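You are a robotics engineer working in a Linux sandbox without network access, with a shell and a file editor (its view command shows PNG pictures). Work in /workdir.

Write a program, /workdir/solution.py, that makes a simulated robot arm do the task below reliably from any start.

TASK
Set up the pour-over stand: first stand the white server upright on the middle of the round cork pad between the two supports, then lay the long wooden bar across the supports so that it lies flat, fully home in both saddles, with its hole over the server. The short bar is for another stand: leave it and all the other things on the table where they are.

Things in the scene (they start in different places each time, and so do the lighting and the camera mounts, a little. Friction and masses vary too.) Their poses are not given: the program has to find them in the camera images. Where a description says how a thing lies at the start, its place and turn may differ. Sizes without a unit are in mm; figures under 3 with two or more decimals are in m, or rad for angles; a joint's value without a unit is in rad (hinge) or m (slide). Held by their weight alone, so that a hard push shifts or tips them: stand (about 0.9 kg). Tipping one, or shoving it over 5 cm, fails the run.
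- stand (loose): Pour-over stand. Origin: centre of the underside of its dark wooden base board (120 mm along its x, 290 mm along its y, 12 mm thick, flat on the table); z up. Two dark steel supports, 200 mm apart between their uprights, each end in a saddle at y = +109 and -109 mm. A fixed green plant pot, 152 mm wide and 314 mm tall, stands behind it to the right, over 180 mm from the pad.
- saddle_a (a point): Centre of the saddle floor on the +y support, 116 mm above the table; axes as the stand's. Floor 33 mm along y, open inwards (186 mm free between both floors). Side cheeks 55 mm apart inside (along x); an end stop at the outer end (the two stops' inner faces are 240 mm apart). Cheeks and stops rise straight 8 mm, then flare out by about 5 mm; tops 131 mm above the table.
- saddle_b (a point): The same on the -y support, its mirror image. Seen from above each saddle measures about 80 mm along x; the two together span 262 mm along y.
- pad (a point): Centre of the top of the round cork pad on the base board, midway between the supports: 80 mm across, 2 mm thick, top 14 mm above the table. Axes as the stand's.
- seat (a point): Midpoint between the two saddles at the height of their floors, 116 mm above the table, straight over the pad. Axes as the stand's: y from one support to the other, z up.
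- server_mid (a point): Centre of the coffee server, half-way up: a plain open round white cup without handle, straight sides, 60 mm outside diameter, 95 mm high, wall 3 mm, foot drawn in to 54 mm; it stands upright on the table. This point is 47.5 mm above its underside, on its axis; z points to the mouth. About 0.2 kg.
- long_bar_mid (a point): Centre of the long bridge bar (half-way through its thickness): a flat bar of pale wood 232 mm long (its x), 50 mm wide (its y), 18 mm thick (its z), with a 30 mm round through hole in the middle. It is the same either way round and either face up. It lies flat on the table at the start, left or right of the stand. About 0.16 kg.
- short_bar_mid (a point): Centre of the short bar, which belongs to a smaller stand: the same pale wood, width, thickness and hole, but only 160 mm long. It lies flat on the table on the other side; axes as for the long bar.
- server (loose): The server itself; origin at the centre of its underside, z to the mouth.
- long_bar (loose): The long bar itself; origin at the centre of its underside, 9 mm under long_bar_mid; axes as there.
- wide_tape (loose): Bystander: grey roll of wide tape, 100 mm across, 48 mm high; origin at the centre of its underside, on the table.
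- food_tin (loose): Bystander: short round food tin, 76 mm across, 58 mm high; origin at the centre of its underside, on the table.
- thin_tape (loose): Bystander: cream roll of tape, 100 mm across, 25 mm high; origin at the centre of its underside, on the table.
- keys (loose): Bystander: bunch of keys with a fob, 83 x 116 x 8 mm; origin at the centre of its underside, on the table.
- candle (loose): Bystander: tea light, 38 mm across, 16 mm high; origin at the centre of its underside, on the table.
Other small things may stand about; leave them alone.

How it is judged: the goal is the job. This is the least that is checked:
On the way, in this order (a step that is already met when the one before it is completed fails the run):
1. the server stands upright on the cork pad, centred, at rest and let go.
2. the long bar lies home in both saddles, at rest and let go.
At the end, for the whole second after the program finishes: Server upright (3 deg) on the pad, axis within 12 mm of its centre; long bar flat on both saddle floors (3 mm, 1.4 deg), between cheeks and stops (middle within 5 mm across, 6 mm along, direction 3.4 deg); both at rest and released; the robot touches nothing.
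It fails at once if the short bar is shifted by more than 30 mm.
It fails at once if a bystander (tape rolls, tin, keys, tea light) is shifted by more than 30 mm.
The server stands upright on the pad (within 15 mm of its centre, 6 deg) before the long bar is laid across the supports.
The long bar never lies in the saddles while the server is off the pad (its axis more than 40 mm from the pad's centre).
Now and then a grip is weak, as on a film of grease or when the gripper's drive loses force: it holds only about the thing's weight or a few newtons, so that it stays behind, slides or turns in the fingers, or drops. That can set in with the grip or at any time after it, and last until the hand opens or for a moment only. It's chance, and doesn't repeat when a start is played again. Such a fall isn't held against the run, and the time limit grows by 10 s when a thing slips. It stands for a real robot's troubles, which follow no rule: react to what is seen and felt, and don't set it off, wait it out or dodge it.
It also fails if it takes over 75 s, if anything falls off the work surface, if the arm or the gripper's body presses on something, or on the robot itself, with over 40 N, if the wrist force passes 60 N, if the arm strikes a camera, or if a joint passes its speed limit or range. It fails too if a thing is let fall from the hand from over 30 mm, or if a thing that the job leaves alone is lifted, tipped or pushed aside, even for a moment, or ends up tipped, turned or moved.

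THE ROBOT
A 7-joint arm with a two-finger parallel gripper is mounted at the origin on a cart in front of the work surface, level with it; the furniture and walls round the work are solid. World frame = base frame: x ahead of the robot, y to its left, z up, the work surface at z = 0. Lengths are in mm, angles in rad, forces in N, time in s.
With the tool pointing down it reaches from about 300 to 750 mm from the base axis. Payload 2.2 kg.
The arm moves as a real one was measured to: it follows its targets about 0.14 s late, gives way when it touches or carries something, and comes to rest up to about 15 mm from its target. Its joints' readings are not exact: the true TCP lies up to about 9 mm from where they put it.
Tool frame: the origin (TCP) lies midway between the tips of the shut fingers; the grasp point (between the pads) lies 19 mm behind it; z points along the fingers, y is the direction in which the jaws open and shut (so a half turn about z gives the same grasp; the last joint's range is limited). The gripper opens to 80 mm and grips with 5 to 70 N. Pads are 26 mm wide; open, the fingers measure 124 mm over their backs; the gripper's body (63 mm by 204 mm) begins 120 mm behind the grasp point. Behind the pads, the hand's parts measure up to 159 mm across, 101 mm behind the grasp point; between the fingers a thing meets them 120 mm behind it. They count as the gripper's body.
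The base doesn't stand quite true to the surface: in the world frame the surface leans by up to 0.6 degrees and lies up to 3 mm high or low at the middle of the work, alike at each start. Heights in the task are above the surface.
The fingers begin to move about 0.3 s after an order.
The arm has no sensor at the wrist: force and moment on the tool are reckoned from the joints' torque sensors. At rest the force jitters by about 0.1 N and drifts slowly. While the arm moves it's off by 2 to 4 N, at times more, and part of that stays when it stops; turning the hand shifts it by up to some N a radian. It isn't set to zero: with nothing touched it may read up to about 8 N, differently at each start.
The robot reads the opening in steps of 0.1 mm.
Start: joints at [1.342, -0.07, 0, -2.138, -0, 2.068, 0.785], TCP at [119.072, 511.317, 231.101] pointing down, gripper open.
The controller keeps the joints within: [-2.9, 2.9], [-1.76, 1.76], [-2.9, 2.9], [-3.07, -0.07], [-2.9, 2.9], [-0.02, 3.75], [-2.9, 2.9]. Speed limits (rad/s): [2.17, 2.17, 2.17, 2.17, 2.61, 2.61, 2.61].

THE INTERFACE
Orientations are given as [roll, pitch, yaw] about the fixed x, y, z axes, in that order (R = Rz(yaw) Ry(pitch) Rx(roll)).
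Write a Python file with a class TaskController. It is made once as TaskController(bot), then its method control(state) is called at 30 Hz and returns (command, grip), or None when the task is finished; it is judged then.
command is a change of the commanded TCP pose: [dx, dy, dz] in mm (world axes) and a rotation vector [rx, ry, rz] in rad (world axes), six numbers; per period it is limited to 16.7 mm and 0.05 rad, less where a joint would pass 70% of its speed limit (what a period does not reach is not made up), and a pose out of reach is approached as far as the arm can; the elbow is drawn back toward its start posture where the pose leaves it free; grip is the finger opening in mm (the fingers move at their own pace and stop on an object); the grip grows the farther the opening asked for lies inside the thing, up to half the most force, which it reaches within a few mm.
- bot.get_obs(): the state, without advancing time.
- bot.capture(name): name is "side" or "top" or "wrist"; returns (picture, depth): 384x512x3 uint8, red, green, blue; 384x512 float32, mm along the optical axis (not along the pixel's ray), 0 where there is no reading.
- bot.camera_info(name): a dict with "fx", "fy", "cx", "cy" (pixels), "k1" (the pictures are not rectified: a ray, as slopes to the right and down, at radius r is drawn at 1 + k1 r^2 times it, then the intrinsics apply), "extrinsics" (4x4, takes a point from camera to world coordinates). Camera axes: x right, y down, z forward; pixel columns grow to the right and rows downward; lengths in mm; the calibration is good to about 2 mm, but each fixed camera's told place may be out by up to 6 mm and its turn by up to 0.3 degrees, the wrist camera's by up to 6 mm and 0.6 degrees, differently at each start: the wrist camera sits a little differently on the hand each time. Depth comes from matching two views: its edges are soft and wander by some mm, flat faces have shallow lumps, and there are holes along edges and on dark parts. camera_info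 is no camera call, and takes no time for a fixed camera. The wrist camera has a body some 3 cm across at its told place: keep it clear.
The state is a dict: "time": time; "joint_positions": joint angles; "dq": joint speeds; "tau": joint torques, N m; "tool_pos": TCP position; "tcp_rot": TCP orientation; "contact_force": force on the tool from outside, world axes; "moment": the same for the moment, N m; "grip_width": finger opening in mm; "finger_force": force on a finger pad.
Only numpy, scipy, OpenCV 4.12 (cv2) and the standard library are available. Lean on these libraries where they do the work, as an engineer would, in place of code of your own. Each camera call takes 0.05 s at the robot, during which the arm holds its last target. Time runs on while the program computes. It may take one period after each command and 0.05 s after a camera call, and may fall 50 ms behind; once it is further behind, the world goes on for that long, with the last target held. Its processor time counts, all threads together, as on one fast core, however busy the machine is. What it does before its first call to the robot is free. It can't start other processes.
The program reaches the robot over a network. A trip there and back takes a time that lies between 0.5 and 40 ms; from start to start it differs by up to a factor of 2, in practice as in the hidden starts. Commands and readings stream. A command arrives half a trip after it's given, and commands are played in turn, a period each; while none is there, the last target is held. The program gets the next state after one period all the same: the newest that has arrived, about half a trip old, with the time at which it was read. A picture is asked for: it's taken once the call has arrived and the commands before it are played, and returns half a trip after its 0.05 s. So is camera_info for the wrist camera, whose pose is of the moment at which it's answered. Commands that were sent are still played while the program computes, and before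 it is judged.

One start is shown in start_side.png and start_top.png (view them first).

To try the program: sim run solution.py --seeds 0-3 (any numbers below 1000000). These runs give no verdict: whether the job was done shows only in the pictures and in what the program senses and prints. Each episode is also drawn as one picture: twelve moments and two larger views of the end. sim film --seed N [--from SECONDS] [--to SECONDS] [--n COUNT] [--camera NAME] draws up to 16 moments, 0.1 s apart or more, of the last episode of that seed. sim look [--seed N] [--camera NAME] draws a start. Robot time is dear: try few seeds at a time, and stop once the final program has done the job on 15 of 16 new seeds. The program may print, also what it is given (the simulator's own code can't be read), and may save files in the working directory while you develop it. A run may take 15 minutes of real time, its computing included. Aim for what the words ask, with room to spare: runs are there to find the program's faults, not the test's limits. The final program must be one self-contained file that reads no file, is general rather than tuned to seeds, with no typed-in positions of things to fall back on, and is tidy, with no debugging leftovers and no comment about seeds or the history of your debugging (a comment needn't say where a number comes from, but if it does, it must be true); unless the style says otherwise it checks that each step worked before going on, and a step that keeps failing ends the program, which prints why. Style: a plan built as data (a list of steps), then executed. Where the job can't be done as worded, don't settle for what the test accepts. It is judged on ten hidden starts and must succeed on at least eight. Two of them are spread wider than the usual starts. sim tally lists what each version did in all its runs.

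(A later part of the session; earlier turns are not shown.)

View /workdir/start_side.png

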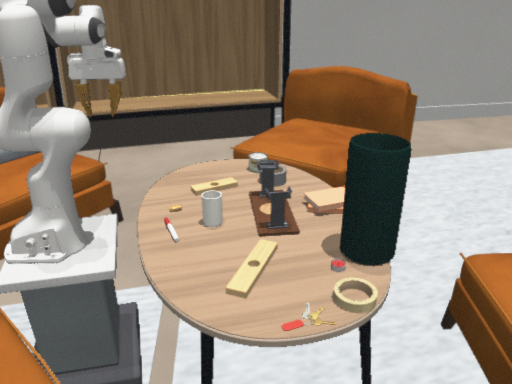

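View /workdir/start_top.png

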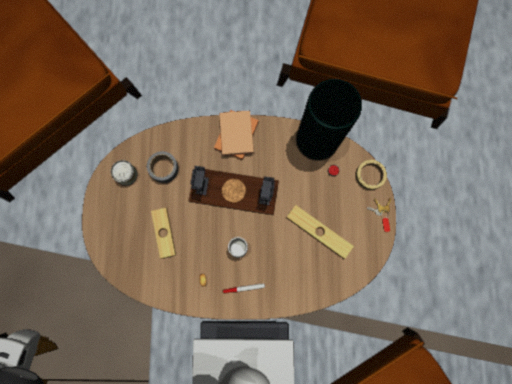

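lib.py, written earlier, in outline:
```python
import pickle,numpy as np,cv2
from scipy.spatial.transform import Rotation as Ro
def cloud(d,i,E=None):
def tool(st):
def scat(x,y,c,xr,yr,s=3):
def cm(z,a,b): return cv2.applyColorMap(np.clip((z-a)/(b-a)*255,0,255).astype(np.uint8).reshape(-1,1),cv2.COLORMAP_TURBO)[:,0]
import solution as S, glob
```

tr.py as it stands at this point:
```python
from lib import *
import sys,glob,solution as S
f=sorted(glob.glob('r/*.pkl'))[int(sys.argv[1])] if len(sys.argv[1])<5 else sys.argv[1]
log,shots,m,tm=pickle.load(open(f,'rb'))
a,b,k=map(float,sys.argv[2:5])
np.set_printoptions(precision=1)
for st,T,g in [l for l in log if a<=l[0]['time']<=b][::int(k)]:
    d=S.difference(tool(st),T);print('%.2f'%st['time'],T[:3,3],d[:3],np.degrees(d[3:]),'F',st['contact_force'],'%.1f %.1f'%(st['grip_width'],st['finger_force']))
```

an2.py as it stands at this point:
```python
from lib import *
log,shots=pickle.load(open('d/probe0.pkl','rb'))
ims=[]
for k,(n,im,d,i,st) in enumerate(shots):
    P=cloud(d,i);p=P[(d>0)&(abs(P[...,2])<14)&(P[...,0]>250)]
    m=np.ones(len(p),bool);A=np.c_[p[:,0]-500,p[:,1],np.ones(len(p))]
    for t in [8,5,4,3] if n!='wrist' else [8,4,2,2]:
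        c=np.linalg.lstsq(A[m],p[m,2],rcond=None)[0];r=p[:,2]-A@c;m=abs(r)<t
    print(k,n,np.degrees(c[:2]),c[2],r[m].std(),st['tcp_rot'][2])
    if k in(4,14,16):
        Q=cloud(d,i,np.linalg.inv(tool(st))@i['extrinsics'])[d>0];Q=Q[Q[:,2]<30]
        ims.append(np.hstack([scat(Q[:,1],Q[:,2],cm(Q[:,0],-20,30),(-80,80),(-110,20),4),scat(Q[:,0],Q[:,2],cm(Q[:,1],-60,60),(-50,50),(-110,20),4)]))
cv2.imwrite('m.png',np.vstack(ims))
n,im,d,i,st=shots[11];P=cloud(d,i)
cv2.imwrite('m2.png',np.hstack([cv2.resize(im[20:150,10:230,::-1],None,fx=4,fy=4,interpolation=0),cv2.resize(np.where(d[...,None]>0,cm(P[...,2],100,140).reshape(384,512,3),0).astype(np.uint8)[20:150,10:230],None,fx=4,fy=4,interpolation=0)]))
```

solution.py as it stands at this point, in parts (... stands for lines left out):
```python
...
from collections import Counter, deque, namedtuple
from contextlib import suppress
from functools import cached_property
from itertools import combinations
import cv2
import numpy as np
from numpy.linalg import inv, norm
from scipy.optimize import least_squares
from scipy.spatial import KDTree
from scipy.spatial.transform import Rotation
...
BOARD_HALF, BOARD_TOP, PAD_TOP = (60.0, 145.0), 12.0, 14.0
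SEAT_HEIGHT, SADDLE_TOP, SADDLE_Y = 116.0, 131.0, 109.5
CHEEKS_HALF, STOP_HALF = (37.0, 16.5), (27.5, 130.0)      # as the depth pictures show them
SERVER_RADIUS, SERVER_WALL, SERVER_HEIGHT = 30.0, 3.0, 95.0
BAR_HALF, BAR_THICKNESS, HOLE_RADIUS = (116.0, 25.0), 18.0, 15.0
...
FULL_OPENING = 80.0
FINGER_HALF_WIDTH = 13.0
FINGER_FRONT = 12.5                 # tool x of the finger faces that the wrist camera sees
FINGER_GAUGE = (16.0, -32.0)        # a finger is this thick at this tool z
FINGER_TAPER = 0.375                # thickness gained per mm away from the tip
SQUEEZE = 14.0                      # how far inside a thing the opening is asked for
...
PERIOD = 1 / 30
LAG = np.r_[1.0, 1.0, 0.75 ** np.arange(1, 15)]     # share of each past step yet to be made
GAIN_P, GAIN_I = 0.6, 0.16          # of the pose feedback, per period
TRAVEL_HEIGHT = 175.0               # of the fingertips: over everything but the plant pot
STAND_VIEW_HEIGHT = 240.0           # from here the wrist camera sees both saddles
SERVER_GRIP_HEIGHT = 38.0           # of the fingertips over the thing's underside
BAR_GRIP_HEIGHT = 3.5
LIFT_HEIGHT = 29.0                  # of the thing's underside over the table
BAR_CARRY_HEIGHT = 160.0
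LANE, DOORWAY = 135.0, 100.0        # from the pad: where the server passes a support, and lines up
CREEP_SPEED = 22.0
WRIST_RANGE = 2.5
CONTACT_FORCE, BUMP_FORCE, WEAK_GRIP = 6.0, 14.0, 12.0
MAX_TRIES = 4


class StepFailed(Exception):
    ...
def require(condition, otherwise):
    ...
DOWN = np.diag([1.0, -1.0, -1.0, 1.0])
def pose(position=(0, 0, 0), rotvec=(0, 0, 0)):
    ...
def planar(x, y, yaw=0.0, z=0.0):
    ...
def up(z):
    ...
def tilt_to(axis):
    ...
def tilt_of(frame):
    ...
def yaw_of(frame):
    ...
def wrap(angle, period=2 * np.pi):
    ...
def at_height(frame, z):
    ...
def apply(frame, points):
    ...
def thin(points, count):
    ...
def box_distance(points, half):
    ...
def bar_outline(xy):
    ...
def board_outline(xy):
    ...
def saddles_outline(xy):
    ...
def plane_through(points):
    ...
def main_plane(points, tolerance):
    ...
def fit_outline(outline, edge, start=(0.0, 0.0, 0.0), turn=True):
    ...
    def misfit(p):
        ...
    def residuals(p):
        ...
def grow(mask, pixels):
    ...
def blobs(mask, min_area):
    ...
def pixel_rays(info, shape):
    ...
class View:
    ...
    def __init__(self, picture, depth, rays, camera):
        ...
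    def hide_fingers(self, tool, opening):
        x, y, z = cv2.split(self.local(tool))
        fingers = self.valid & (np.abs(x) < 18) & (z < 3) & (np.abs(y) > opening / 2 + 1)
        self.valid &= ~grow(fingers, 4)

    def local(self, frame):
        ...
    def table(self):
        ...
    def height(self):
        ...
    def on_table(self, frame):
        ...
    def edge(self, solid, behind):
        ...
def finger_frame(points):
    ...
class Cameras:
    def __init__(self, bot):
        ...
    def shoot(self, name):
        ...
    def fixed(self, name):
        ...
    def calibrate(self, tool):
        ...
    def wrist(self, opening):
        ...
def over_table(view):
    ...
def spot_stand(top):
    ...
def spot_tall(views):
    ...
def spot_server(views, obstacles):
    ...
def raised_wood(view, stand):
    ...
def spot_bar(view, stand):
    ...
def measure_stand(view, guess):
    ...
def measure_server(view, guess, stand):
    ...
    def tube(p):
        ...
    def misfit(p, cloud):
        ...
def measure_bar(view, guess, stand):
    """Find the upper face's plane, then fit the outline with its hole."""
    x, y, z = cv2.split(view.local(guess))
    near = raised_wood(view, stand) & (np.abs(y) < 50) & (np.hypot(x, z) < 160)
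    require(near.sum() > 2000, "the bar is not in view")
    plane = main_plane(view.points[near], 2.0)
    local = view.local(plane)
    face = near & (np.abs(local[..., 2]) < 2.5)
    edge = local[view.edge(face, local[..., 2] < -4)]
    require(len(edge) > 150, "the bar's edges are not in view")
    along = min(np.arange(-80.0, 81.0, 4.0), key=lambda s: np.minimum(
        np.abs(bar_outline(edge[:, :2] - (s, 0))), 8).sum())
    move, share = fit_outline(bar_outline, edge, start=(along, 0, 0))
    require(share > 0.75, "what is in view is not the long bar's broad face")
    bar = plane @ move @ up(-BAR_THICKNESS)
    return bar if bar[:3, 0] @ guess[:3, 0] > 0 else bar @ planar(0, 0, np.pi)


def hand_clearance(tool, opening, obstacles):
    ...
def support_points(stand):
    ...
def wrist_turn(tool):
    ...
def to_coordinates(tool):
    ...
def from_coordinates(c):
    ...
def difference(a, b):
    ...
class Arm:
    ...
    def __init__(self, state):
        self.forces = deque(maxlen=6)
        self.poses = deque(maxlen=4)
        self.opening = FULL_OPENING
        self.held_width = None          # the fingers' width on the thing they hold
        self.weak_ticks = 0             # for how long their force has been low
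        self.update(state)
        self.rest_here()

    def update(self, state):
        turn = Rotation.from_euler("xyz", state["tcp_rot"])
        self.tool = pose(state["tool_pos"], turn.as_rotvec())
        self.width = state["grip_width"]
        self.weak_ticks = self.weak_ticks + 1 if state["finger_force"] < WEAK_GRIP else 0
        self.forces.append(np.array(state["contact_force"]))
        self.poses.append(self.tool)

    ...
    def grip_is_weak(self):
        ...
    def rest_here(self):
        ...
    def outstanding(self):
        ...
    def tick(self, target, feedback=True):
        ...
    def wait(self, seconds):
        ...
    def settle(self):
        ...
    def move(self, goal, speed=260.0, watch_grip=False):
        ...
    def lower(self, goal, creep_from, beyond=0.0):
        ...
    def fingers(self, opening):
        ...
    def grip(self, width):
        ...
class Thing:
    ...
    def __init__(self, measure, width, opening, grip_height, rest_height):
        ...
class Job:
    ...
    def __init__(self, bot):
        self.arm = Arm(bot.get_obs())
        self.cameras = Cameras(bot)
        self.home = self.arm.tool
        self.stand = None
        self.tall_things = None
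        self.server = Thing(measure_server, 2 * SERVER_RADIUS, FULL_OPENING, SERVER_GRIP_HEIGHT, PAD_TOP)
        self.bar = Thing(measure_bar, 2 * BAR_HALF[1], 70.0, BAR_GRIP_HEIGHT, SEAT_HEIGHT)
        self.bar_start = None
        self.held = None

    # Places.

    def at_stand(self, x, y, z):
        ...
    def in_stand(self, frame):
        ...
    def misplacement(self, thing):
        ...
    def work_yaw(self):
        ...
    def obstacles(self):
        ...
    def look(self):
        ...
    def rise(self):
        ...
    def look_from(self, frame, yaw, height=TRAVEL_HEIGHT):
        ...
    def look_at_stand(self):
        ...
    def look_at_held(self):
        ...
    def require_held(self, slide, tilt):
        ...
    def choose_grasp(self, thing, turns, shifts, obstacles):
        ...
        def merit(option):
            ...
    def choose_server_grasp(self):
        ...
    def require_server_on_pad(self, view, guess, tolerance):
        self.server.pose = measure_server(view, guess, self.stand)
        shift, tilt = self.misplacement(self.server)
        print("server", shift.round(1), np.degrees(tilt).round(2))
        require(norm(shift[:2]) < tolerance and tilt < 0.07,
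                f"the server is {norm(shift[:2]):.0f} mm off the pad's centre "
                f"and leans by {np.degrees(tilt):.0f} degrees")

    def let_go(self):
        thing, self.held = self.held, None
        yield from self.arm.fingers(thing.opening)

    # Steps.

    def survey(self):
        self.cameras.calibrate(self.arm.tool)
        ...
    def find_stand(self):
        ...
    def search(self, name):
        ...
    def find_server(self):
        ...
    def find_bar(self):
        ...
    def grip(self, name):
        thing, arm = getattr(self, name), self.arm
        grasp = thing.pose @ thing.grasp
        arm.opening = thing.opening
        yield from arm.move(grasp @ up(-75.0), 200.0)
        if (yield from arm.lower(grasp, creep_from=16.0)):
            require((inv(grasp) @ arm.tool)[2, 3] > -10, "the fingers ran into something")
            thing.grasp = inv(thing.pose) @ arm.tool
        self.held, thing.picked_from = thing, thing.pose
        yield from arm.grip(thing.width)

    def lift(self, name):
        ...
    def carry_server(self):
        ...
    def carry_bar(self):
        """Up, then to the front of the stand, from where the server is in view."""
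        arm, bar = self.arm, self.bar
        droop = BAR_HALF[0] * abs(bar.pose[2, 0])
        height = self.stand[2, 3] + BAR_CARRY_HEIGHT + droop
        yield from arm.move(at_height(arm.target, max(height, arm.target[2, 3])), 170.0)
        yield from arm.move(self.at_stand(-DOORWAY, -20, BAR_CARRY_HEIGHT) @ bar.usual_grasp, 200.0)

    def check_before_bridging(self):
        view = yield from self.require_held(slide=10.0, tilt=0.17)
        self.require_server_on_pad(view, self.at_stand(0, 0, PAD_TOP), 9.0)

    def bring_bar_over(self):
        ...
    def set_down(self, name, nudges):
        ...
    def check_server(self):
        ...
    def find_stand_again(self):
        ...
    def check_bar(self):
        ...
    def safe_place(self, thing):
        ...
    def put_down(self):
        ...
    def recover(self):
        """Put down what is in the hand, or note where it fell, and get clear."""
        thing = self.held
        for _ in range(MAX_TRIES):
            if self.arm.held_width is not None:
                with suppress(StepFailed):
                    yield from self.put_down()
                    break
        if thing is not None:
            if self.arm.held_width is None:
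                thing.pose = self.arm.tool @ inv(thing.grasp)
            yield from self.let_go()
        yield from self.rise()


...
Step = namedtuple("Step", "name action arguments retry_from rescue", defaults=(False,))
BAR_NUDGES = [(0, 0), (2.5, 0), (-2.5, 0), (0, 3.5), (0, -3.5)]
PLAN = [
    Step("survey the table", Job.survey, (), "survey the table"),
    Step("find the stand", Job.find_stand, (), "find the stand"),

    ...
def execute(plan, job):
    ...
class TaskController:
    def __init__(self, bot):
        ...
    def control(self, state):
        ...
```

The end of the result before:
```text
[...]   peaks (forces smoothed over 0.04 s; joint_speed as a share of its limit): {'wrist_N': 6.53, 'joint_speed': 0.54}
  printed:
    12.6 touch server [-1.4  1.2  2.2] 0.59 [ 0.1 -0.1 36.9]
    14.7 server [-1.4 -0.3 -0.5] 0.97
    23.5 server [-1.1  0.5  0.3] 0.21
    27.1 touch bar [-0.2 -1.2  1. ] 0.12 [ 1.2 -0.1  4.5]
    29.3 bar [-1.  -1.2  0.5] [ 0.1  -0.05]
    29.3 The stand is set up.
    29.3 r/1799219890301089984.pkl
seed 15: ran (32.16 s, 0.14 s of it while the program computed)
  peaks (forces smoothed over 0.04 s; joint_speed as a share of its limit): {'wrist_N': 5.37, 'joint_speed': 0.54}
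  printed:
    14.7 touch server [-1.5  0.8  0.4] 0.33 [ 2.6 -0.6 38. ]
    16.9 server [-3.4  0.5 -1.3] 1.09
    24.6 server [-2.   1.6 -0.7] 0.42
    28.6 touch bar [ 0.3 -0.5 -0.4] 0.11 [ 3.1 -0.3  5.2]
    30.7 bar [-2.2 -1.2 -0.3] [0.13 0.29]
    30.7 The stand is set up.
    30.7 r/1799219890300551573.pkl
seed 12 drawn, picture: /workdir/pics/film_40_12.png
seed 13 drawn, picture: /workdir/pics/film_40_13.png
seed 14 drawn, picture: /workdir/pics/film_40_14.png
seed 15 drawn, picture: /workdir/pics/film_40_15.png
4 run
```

```bash
cd /workdir; cat > an8.py <<'E'
from lib import *
import sys
np.set_printoptions(precision=1)
for f in sorted(glob.glob('r/*.pkl'))[int(sys.argv[1]):]:
    log,shots,m,tm=pickle.load(open(f,'rb'));op=np.array([l[2] for l in log]);t=np.array([l[0]['time'] for l in log])
    V=views(f);g=S.spot_stand(V[1]);L=[v for v in V[3:] if v.tool[2,3]>225];s=S.measure_stand(L[1],g)
    h=[v for v in V[3:] if 150<v.tool[2,3]<180 and v.st['grip_width']<52][-1]
    ih=S.inv(h.tool)@S.measure_bar(h,h.tool@S.inv(S.up(3.5)@S.DOWN),s)
    P=S.inv(s@S.planar(0,0,np.pi/2,116));tr=np.array([(P@tool(l[0])@ih)[:3,3] for l in log if l[0]['time']>h.st['time']])
    k0=[np.argmax(tr[:,2]<z) for z in(20,14,8,4,1.2)];k0+= [k0[-1]+10,k0[-1]+20,k0[-1]+35]
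    k=[k for k in range(1,len(op)) if op[k]<40 and op[k-1]>40][0];T=log[k-1][1]
    print(*[tr[k] for k in k0],'| grasp err',*[(S.inv(T)@tool(log[k+j][0]))[:3,3] for j in (-10,0,12)],ih[:3,3])
E
python3 an8.py -4; python3 tr.py -1 26.3 29.6 3
```

```text
[ 0.4  1.7 19.2] [ 0.8  0.9 13.4] [ 0.8 -0.6  7.3] [ 0.3 -0.4  3.2] [ 0.3 -0.2  1. ] [ 0.4 -0.8  0.3] [ 0.4 -0.9  0.3] [-0.1 -0.8  0.1] | grasp err [-0.8  0.6 -5.3] [ 0.8 -0.1 -2.6] [ 0.7  0.4 -0.6] [-3.5 -0.1  3.8]
[ 0.1  1.8 18.8] [-0.1  0.9 13.8] [ 0.3 -0.5  7.8] [ 0.1 -0.2  3.8] [-0.1  0.1  0.5] [ 0.1 -0.4 -0.5] [ 0.1 -0.4 -0.5] [ 0.2 -0.5 -0.5] | grasp err [-0.3 -0.7 -6. ] [-0.2  0.1 -2.1] [-0.2  0.2 -1.4] [ 2.9 -0.4  5.3]
[ 0.4  2.3 19.1] [ 0.3  1.2 13.1] [0.1 0.3 7.9] [-0.3 -0.7  3.7] [-0.2 -0.8  0.8] [-0.3 -1.2  1. ] [-0.3 -1.2  1. ] [-0.3 -1.9  1.7] | grasp err [-0.1 -0.6 -6.9] [-0.4 -0.2 -1.4] [-0.1  0.3 -1.6] [ 1.1 -0.1  4.5]
[-0.5  2.3 19.5] [-0.4  1.2 13.8] [-0.1  0.2  7.8] [ 0.2 -0.7  3.2] [ 0.1 -0.6  0.2] [ 0.3 -1.1  0.1] [ 0.3 -1.1  0. ] [ 0.3 -1.  -0. ] | grasp err [-0.7 -0.4 -5.2] [-0.   1.1 -2.7] [-0.4  1.1 -0.5] [ 2.2 -0.3  3.8]
26.32 [593.2  62.5 168.1] [-29.2   4.2   3. ] [ 0.2 -0.6  0.1] F [-1.9  2.4 -2.2] 47.6 35.0
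26.43 [615.7  62.5 168.2] [-37.3   0.5   5.5] [ 0.2 -0.8 -0.1] F [-1.   1.7 -2.8] 47.6 35.0
26.52 [637.4  62.5 168.4] [-38.7  -1.8   6.4] [ 0.1 -0.6 -0.1] F [ 1.2 -0.1 -1.7] 47.6 35.0
26.62 [654.   62.5 168.5] [-31.2  -1.3   4. ] [-0.  -0.4 -0.1] F [-0.2  1.3 -0.2] 47.6 35.0
26.73 [662.3  62.5 168.5] [-17.3   0.7  -2. ] [-0.2 -0.1 -0.1] F [ 2.5  1.6 -2.5] 47.6 35.0
26.82 [662.9  62.5 168.5] [-2.8  1.8 -8.7] [-0.3  0.2  0. ] F [-0.2  4.1 -2.8] 47.6 35.0
26.93 [662.9  62.5 168.5] [  3.3   1.2 -11.4] [-0.3  0.3  0. ] F [ 1.6  2.5 -2.4] 47.6 35.0
27.02 [662.9  62.5 168.5] [ 4.3  0.1 -9.1] [-0.2  0.4 -0. ] F [ 0.6  3.8 -3.2] 47.6 35.0
27.12 [662.9  62.5 168.5] [ 5.4 -0.3 -6.7] [-0.1  0.3 -0.1] F [ 1.   3.2 -2.8] 47.6 35.0
27.23 [662.9  62.5 168.5] [ 5.9  0.  -5.7] [-0.   0.3 -0.1] F [ 1.8  3.7 -2.6] 47.6 35.0
27.32 [662.9  62.5 168.5] [ 5.9  0.7 -5.7] [ 0.1  0.3 -0. ] F [ 1.7  3.  -3.3] 47.6 35.0
27.43 [662.9  62.5 168.5] [ 5.8  1.3 -5.8] [0.2 0.3 0. ] F [ 1.7  2.7 -3.1] 47.6 35.0
27.59 [662.9  62.2 168.1] [ 5.7  2.2 -5.6] [0.4 0.4 0. ] F [ 1.2  2.3 -3. ] 47.6 35.0
27.69 [663.   60.3 164.9] [ 5.6  4.1 -2.3] [0.7 0.5 0.1] F [ 0.7  2.5 -2.6] 47.6 35.0
27.79 [663.   60.1 164.5] [ 5.8  3.9 -1.4] [0.8 0.5 0. ] F [ 0.2  2.8 -3. ] 47.6 35.0
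27.89 [663.   60.1 162.9] [5.5 3.3 1.3] [0.8 0.4 0. ] F [ 0.8  2.3 -2.7] 47.6 35.0
27.99 [663.   60.1 160.1] [3.5 2.  4.3] [0.6 0.4 0.1] F [ 1.3  2.2 -2.4] 47.6 35.0
28.09 [663.   60.1 157.9] [1.5 1.  4.8] [0.4 0.3 0.3] F [ 0.7  0.7 -1.3] 47.6 35.0
28.19 [663.   60.1 155.7] [-0.1  0.7  3.9] [0.2 0.2 0.4] F [-0.1  2.3 -0.2] 47.6 35.0
28.29 [663.   60.1 153.5] [-1.1  0.6  2.8] [0.2 0.2 0.5] F [ 1.   2.  -1.5] 47.6 35.0
28.39 [663.   60.1 151.3] [-1.6  0.3  3. ] [0.1 0.2 0.5] F [ 0.7  1.4 -2.4] 47.6 35.0
28.49 [663.   60.1 149.1] [-1.4  0.1  4.3] [0.1 0.1 0.3] F [ 1.2  2.1 -1.8] 47.6 35.0
28.59 [663.   60.1 146.9] [-1.3 -0.   5.7] [ 0.1 -0.   0.2] F [ 2.3  1.4 -0.6] 47.6 35.0
28.69 [663.   60.1 144.7] [-1.7 -0.   6.3] [ 0.1 -0.1  0.1] F [ 1.9  1.7 -1.2] 47.6 35.0
28.79 [663.   60.1 142.5] [-2.4  0.   6.4] [ 0.1 -0.   0.1] F [ 1.7  2.3 -2.3] 47.6 35.0
28.89 [663.   60.1 140.3] [-2.7  0.   6.1] [ 0.  -0.   0.1] F [ 0.5  2.9 -1.4] 47.6 35.0
28.99 [663.   60.1 138.1] [-2.2  0.   5.3] [ 0. -0.  0.] F [ 1.5  1.9 -1.8] 47.6 35.0
29.09 [663.   60.1 135.9] [-1.5 -0.1  4. ] [ 0. -0.  0.] F [ 0.8  2.6 -1.5] 47.6 35.0
29.19 [663.   60.1 133.7] [-1.1 -0.2  2.9] [-0.  0.  0.] F [-0.5  0.7 -2.1] 47.6 35.0
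29.29 [663.   60.1 131.5] [-0.7 -0.2  2.8] [-0.  0.  0.] F [ 0.2  3.  -2.1] 47.6 35.0
29.39 [663.   60.1 129.3] [-0.3 -0.1  3.4] [-0.  0.  0.] F [-1.1  3.5 -0.9] 47.6 35.0
29.49 [663.   60.1 127.1] [0.2 0.1 4.4] [ 0. -0.  0.] F [-1.4  1.7 -2.6] 47.6 35.0
29.59 [663.   60.1 124.9] [0.6 0.1 4.8] [ 0. -0. -0.] F [ 0.4  2.3 -2.1] 47.6 35.0
```

```bash
cd /workdir; sed -i 's/CREEP_SPEED = 22.0/CREEP_SPEED = 20.0/; s/self.at_stand(-DOORWAY, -20, BAR_CARRY_HEIGHT)/self.at_stand(-LANE, -20, BAR_CARRY_HEIGHT)/' solution.py
cat > faulttail.py <<'E'

_Dev = TaskController
class TaskController(_Dev):
    def __init__(s, bot):
        s.cur = None; s.t0 = None; s.fired = False
        for k, p in enumerate(PLAN):
            def act(job, *a, p=p):
                s.cur = p.name
                if p.name == FAULT[0] and s.t0 is None:
                    s.t0 = s.log[-1][0]['time']
                    if FAULT[1] == 'shift': job.stand = job.stand @ planar(*FAULT[2])
                return (yield from p.action(job, *a))
            PLAN[k] = p._replace(action=act)
        super().__init__(bot)
    def control(s, st):
        r = super().control(st)
        if r is not None and s.t0 is not None and FAULT[1] != 'shift' and 0 <= st['time'] - s.t0 - FAULT[1] < FAULT[2]:
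            if not s.fired: s.w = st['grip_width']; s.fired = True; print('INJECT')
            return r[0], s.w + FAULT[3]
        return r
E
cat > fault.sh <<'E'
#!/bin/bash
# seed, fault tuple
f=f_$1.py; (cat solution.py devtail.py; echo "FAULT = $2"; cat faulttail.py) > $f; echo "== $2"; sim run $f --seeds $1 2>&1 | grep -v '^1 run\|printed:'; rm $f
E
chmod +x fault.sh
./fault.sh 16 "('carry the bar',1.7,.4,8)"; ./fault.sh 17 "('bring the bar over',.35,.4,8)"; ./fault.sh 18 "('carry the server',.3,.4,6)"; ./fault.sh 19 "('lay the bar down','shift',(3.5,0))"
```

```text
== ('carry the bar',1.7,.4,8)
seed 16: ran (48.14 s, 0.33 s of it while the program computed)
  peaks (forces smoothed over 0.04 s; joint_speed as a share of its limit): {'wrist_N': 6.35, 'joint_speed': 0.57}
    13.8 touch server [-0.7  2.1  1. ] 0.22 [ 1.4 -0.2 38. ]
    16.0 server [-2.4  1.7 -1.1] 0.96
    24.3 INJECT
    25.2 Step 'carry the bar' failed: it slipped out of the fingers.
    29.1 Step 'find the bar' failed: the bar's edges are not in view.
    40.4 server [-0.8  1.7  0.1] 1.01
    44.5 touch bar [-0.3 -1.2  0.3] 0.06 [ 1.  -0.2  3.8]
    46.7 bar [-1.6 -1.5  0.1] [ 0.06 -0.17]
    46.7 The stand is set up.
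    46.7 r/1799219991809402778.pkl
seed 16 drawn, picture: /workdir/pics/film_41_16.png
== ('bring the bar over',.35,.4,8)
seed 17: ran (42.77 s, 0.16 s of it while the program computed)
  peaks (forces smoothed over 0.04 s; joint_speed as a share of its limit): {'wrist_N': 6.7, 'joint_speed': 0.72}
    13.2 touch server [0.5 1.6 0.3] 0.24 [ 2.  -0.3 38.3]
    15.3 server [-0.2  0.9 -1.4] 0.91
    25.3 server [ 1.3  1.  -0.3] 0.79
    25.7 INJECT
    26.6 Step 'lay the bar down' failed: it slipped out of the fingers.
    28.6 bar [ 1.5 10.8  7.7] [18.53 -0.13]
    28.6 Step 'check the bar' failed: the bar is not home in both saddles.
    35.2 server [ 1.   1.9 -0.5] 0.63
    39.2 touch bar [ 0.  -1.3 -0.4] 0.15 [ 0.9 -0.2  4. ]
    41.3 bar [-1.5 -1.6 -0.3] [0.07 0.15]
    41.3 The stand is set up.
    41.3 r/1799220070806426321.pkl
seed 17 drawn, picture: /workdir/pics/film_42_17.png
== ('carry the server',.3,.4,6)
seed 18: ran (39.77 s, 0.19 s of it while the program computed)
  peaks (forces smoothed over 0.04 s; joint_speed as a share of its limit): {'wrist_N': 5.59, 'joint_speed': 0.65}
    9.3 INJECT
    10.0 Step 'carry the server' failed: it has slipped in the fingers.
    20.7 touch server [-0.7  1.4 -0.1] 0.24 [-0.4 -0.2 37.8]
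    22.8 server [-0.9  0.2 -1.4] 1.17
    31.9 server [ 0.2  0.9 -0.3] 1.02
    36.1 touch bar [ 0.2 -1.  -0.5] 0.18 [-1.1 -0.2  2.7]
    38.3 bar [-0.6 -1.5 -0.4] [ 0.09 -0.33]
    38.3 The stand is set up.
    38.3 r/1799220144478155555.pkl
seed 18 drawn, picture: /workdir/pics/film_43_18.png
== ('lay the bar down','shift',(3.5,0))
seed 19: ran (35.57 s, 0.17 s of it while the program computed)
  peaks (forces smoothed over 0.04 s; joint_speed as a share of its limit): {'wrist_N': 5.95, 'joint_speed': 0.55}
    13.3 touch server [0.6 1.2 0.4] 0.22 [-0.1 -0.4 38.5]
    15.5 server [ 1.5  0.9 -1.6] 1.24
    24.3 server [ 2.4  1.  -0.4] 0.68
    28.0 touch bar [0.2 0.2 7.5] 0.07 [ 2.3 -0.3  4.3]
    29.8 touch bar [-0.  -0.7  7.6] 0.07 [ 2.1 -0.2  4.3]
    32.0 touch bar [ 0.2  2.2 -0.4] 0.09 [ 2.2 -0.3  4.3]
    34.1 bar [-0.2 -0.7 -0.3] [ 0.01 -0.1 ]
    34.1 The stand is set up.
    34.1 r/1799220214210202591.pkl
seed 19 drawn, picture: /workdir/pics/film_44_19.png
```

```bash
cd /workdir; cat > sh.py <<'E'
from lib import *
import sys
f=sys.argv[1];a,b=map(float,sys.argv[2:4]);t=[]
for v in views(f):
    if a<=v.st['time']<=b:
        try: h=v.height
        except Exception: h=v.points[...,2]
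        z=cm(h,-10,150).reshape(384,512,3);z[~v.valid]=0;im=v.im[...,::-1].copy();cv2.putText(im,'%.1f'%v.st['time'],(5,20),0,.7,(0,255,255),2);t.append(np.vstack([im,z]))
cv2.imwrite('m.png',np.hstack(t[:4]))
E
python3 sh.py r/1799219991809402778.pkl 25 35; sim film --seed 17 --from 25.5 --to 35 --n 12
```

View /workdir/m.png

```text
picture: /workdir/pics/part_0_17.png
```

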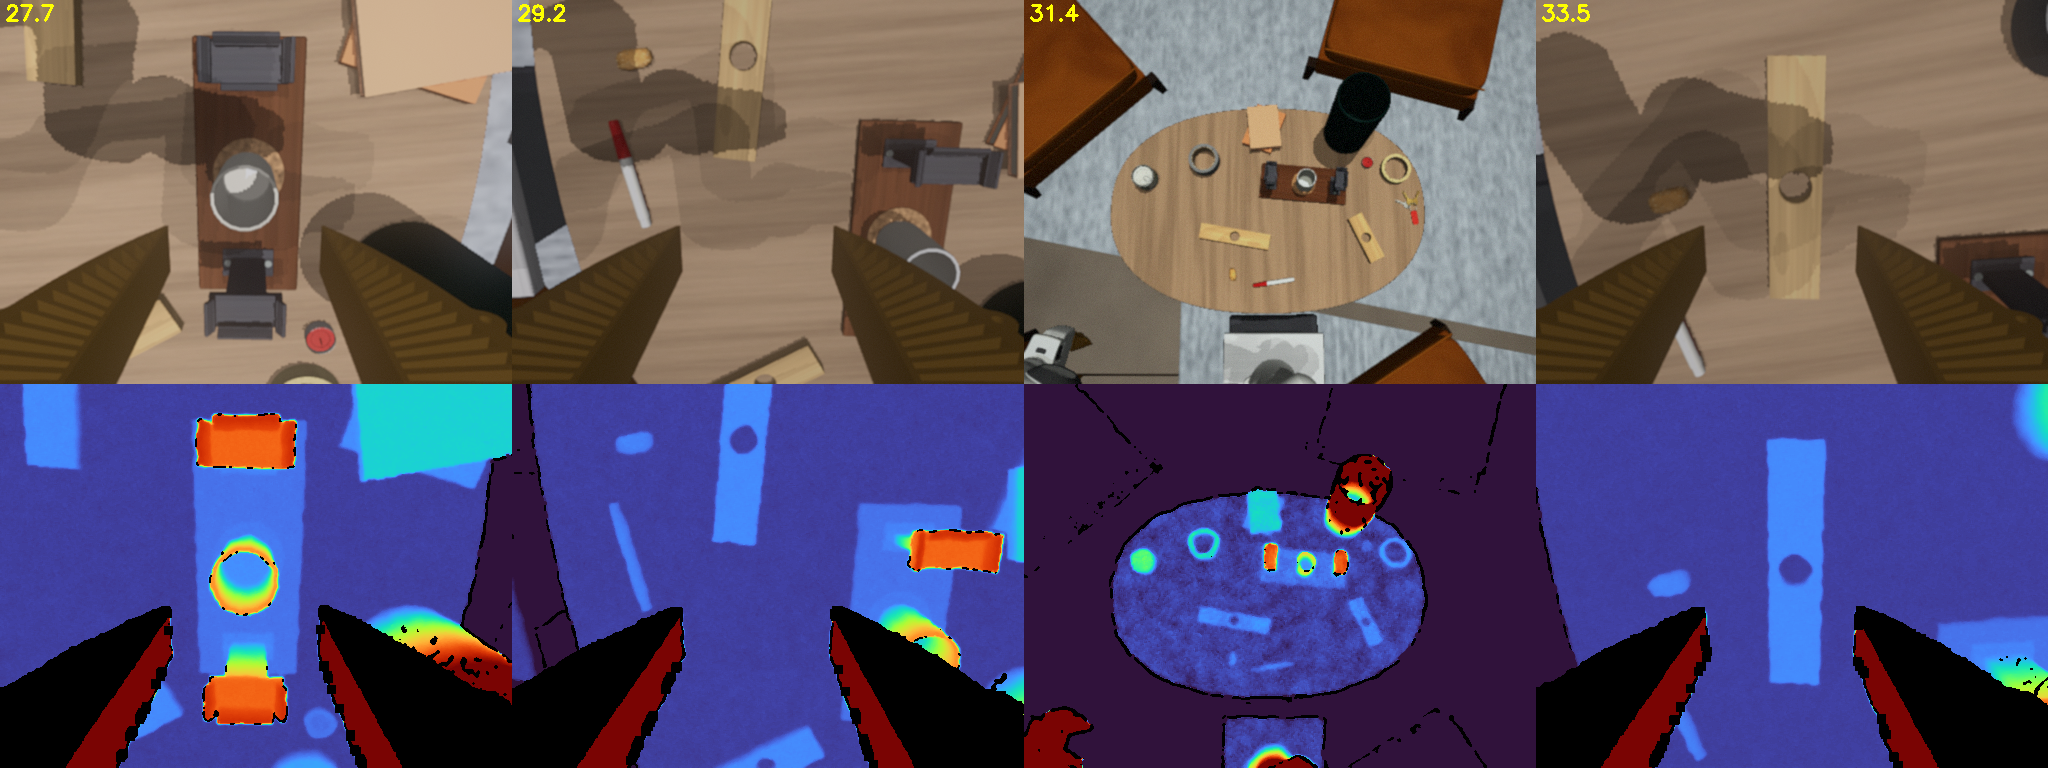

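```bash
cd /workdir; python3 - <<'E'
s=open('solution.py').read()
def rep(a,b):
    global s
    assert s.count(a)==1,a
    s=s.replace(a,b)
rep("(np.abs(y) > opening / 2 + 1)","(np.abs(y) > opening / 2 - 2)")
rep('''    x, y, z = cv2.split(view.local(guess))
    near = raised_wood(view, stand) & (np.abs(y) < 50) & (np.hypot(x, z) < 160)''','''    x, y, _ = cv2.split(view.local(guess))
    near = raised_wood(view, stand) & (np.abs(x) < 160) & (np.abs(y) < 50)''')
rep('''    require(share > 0.75, "what is in view is not the long bar's broad face")
''','''    cut_short = np.mean(bar_outline(apply(inv(move), edge)[:, :2]) < -7)
    require(share > 0.7 and cut_short < 0.06, "what is in view is not the long bar's broad face")
''')
rep('''        self.weak_ticks = self.weak_ticks + 1 if state["finger_force"] < WEAK_GRIP else 0
''','''        self.weak_ticks += 1
        if state["finger_force"] > WEAK_GRIP:
            self.weak_ticks, self.last_firm = 0, self.tool
''')
rep('''        self.update(state)
        self.rest_here()
''','''        self.last_firm = None           # the tool's pose when it was last high
        self.update(state)
        self.rest_here()
''')
rep("thing.pose = self.arm.tool @ inv(thing.grasp)\n            yield from self.let_go()","thing.pose = self.arm.last_firm @ inv(thing.grasp)\n                self.something_fell = True\n            yield from self.let_go()")
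rep("        self.held = None\n\n    # Places","        self.held = None\n        self.something_fell = False     # since the server was last seen on the pad\n\n    # Places")
rep('''        self.require_server_on_pad(view, self.at_stand(0, 0, PAD_TOP), 9.0)''','''        if self.something_fell:
            self.require_server_on_pad(view, self.at_stand(0, 0, PAD_TOP), 9.0)''')
rep('''degrees")

    def let_go''','''degrees")
        self.something_fell = False

    def let_go''')
rep('''        self.held, thing.picked_from = thing, thing.pose
''','''        self.held, thing.picked_from, arm.last_firm = thing, thing.pose, arm.tool
''')
open('solution.py','w').write(s)
E
python3 - <<'E'
from lib import *
# the short bar must be refused
V=views('r/1799219991809402778.pkl')
log,shots=pickle.load(open('d/probe0.pkl','rb'));n,im,d,i,st=shots[12];v=S.View(im,d,S.pixel_rays(i,d.shape),i['extrinsics']);v.hide_fingers(tool(st),80)
try: print(S.measure_bar(v,S.planar(495,-310,0),S.planar(611,90)))
except S.StepFailed as e: print('short bar:',e)
E
./fault.sh 20 "('bring the bar over',.02,.4,10)"; ./fault.sh 21 "('bring the bar over',.15,.4,10)"; ./fault.sh 22 "('lift the bar',0,.5,5)"; ./fault.sh 23 "('carry the bar',.6,.4,8)"; ./fault.sh 24 "('carry the server',1.2,1.0,4)"
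```

```text
short bar: what is in view is not the long bar's broad face
== ('bring the bar over',.02,.4,10)
seed 20: stopped at 75.00 s: out of time (75.0 s, 0.14 s of it while the program computed)
  peaks (forces smoothed over 0.04 s; joint_speed as a share of its limit): {'wrist_N': 6.52, 'joint_speed': 0.53}
    12.3 touch server [-1.4  0.7  0.2] 0.4 [ 1.4 -0.7 38.8]
    14.5 server [-3.4 -0.3 -1.4] 1.11
    23.9 INJECT
    24.8 Step 'bring the bar over' failed: it slipped out of the fingers.
    26.8 bar [   1.1   94.8 -116.3] [ 0.09 -3.37]
    26.8 Step 'check the bar' failed: the bar is not home in both saddles.
    34.4 server [-3.4 -8.8 -1. ] 0.04
    34.4 Step 'check before bridging' failed: the server is 9 mm off the pad's centre and leans by 0 degrees.
    51.0 server [-3.8 -9.3 -1.6] 1.13
    51.0 Step 'check the server' failed: the server is 10 mm off the pad's centre and leans by 1 degrees.
    58.6 touch server [-0.1  1.6  0. ] 0.2 [ 1.7 -0.1 37.9]
    61.0 server [-2.2  0.5 -1.3] 1.22
    72.0 r/1799220322729047100.pkl
    74.4 touch bar [ 0.2 -1.3 -0.2] 0.15 [ 2.4 -0.3  3.8]
seed 20 drawn, picture: /workdir/pics/film_45_20.png
== ('bring the bar over',.15,.4,10)
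seed 21: ran (44.86 s, 0.26 s of it while the program computed)
  peaks (forces smoothed over 0.04 s; joint_speed as a share of its limit): {'wrist_N': 6.14, 'joint_speed': 0.69}
    13.1 touch server [-0.7  1.2 -0.1] 0.34 [-0.3  0.  39. ]
    15.2 server [-0.8 -1.6 -1.6] 1.04
    25.4 INJECT
    26.3 Step 'lay the bar down' failed: it slipped out of the fingers.
    28.3 Step 'check the bar' failed: the bar is not in view.
    37.0 server [0.2 0.8 0.2] 0.61
    41.3 touch bar [ 0.7 -1.  -0.4] 0.08 [ 1.7 -0.1  3.6]
    43.4 bar [ 0.2 -2.2 -0.3] [ 0.06 -0.07]
    43.4 The stand is set up.
    43.4 r/1799220453148694033.pkl
seed 21 drawn, picture: /workdir/pics/film_46_21.png
== ('lift the bar',0,.5,5)
seed 22: ran (41.41 s, 0.23 s of it while the program computed)
  peaks (forces smoothed over 0.04 s; joint_speed as a share of its limit): {'wrist_N': 5.79, 'joint_speed': 0.5}
    14.3 touch server [0.5 1.1 0.1] 0.11 [ 0.8 -0.2 37.9]
    16.4 server [ 0.1 -0.1 -1.2] 0.83
    22.1 INJECT
    23.0 Step 'lift the bar' failed: it has slipped in the fingers.
    33.8 server [ 1.7  1.1 -0.5] 0.97
    37.8 touch bar [-0.4 -1.1 -0.5] 0.13 [-0.2 -0.1  2.5]
    39.9 bar [-1.  -1.  -0.4] [ 0.07 -0.32]
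    39.9 The stand is set up.
    39.9 r/1799220535322388319.pkl
seed 22 drawn, picture: /workdir/pics/film_47_22.png
== ('carry the bar',.6,.4,8)
seed 23: ran (44.06 s, 0.17 s of it while the program computed)
  peaks (forces smoothed over 0.04 s; joint_speed as a share of its limit): {'wrist_N': 4.74, 'joint_speed': 0.52}
    13.3 touch server [0.4 1.9 0.5] 0.06 [ 0.6  0.2 38.1]
    15.4 server [-1.8  1.6 -1.1] 1.13
    22.4 INJECT
    23.3 Step 'carry the bar' failed: it slipped out of the fingers.
    36.0 server [-0.3  1.9 -0.1] 0.51
    40.4 touch bar [ 0.1 -0.5 -0. ] 0.04 [ 5.5 -0.1  2.3]
    42.6 bar [-1.4 -1.  -0. ] [ 0.08 -0.23]
    42.6 The stand is set up.
    42.6 r/1799220617427762485.pkl
seed 23 drawn, picture: /workdir/pics/film_48_23.png
== ('carry the server',1.2,1.0,4)
seed 24: ran (41.42 s, 0.25 s of it while the program computed)
  peaks (forces smoothed over 0.04 s; joint_speed as a share of its limit): {'wrist_N': 7.11, 'joint_speed': 0.51}
    10.1 INJECT
    10.7 Step 'carry the server' failed: the grip has gone weak.
    21.7 touch server [-0.6  2.2  1.5] 0.03 [ 1.3 -0.2 36.8]
    23.9 server [-1.3  1.9 -0.9] 0.9
    37.8 touch bar [-0.1 -1.3  1. ] 0.1 [ 0.2 -0.3  2.7]
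    39.9 bar [-0.4 -1.9  0.3] [ 0.06 -0.06]
    39.9 The stand is set up.
    39.9 r/1799220693948627087.pkl
seed 24 drawn, picture: /workdir/pics/film_49_24.png
```

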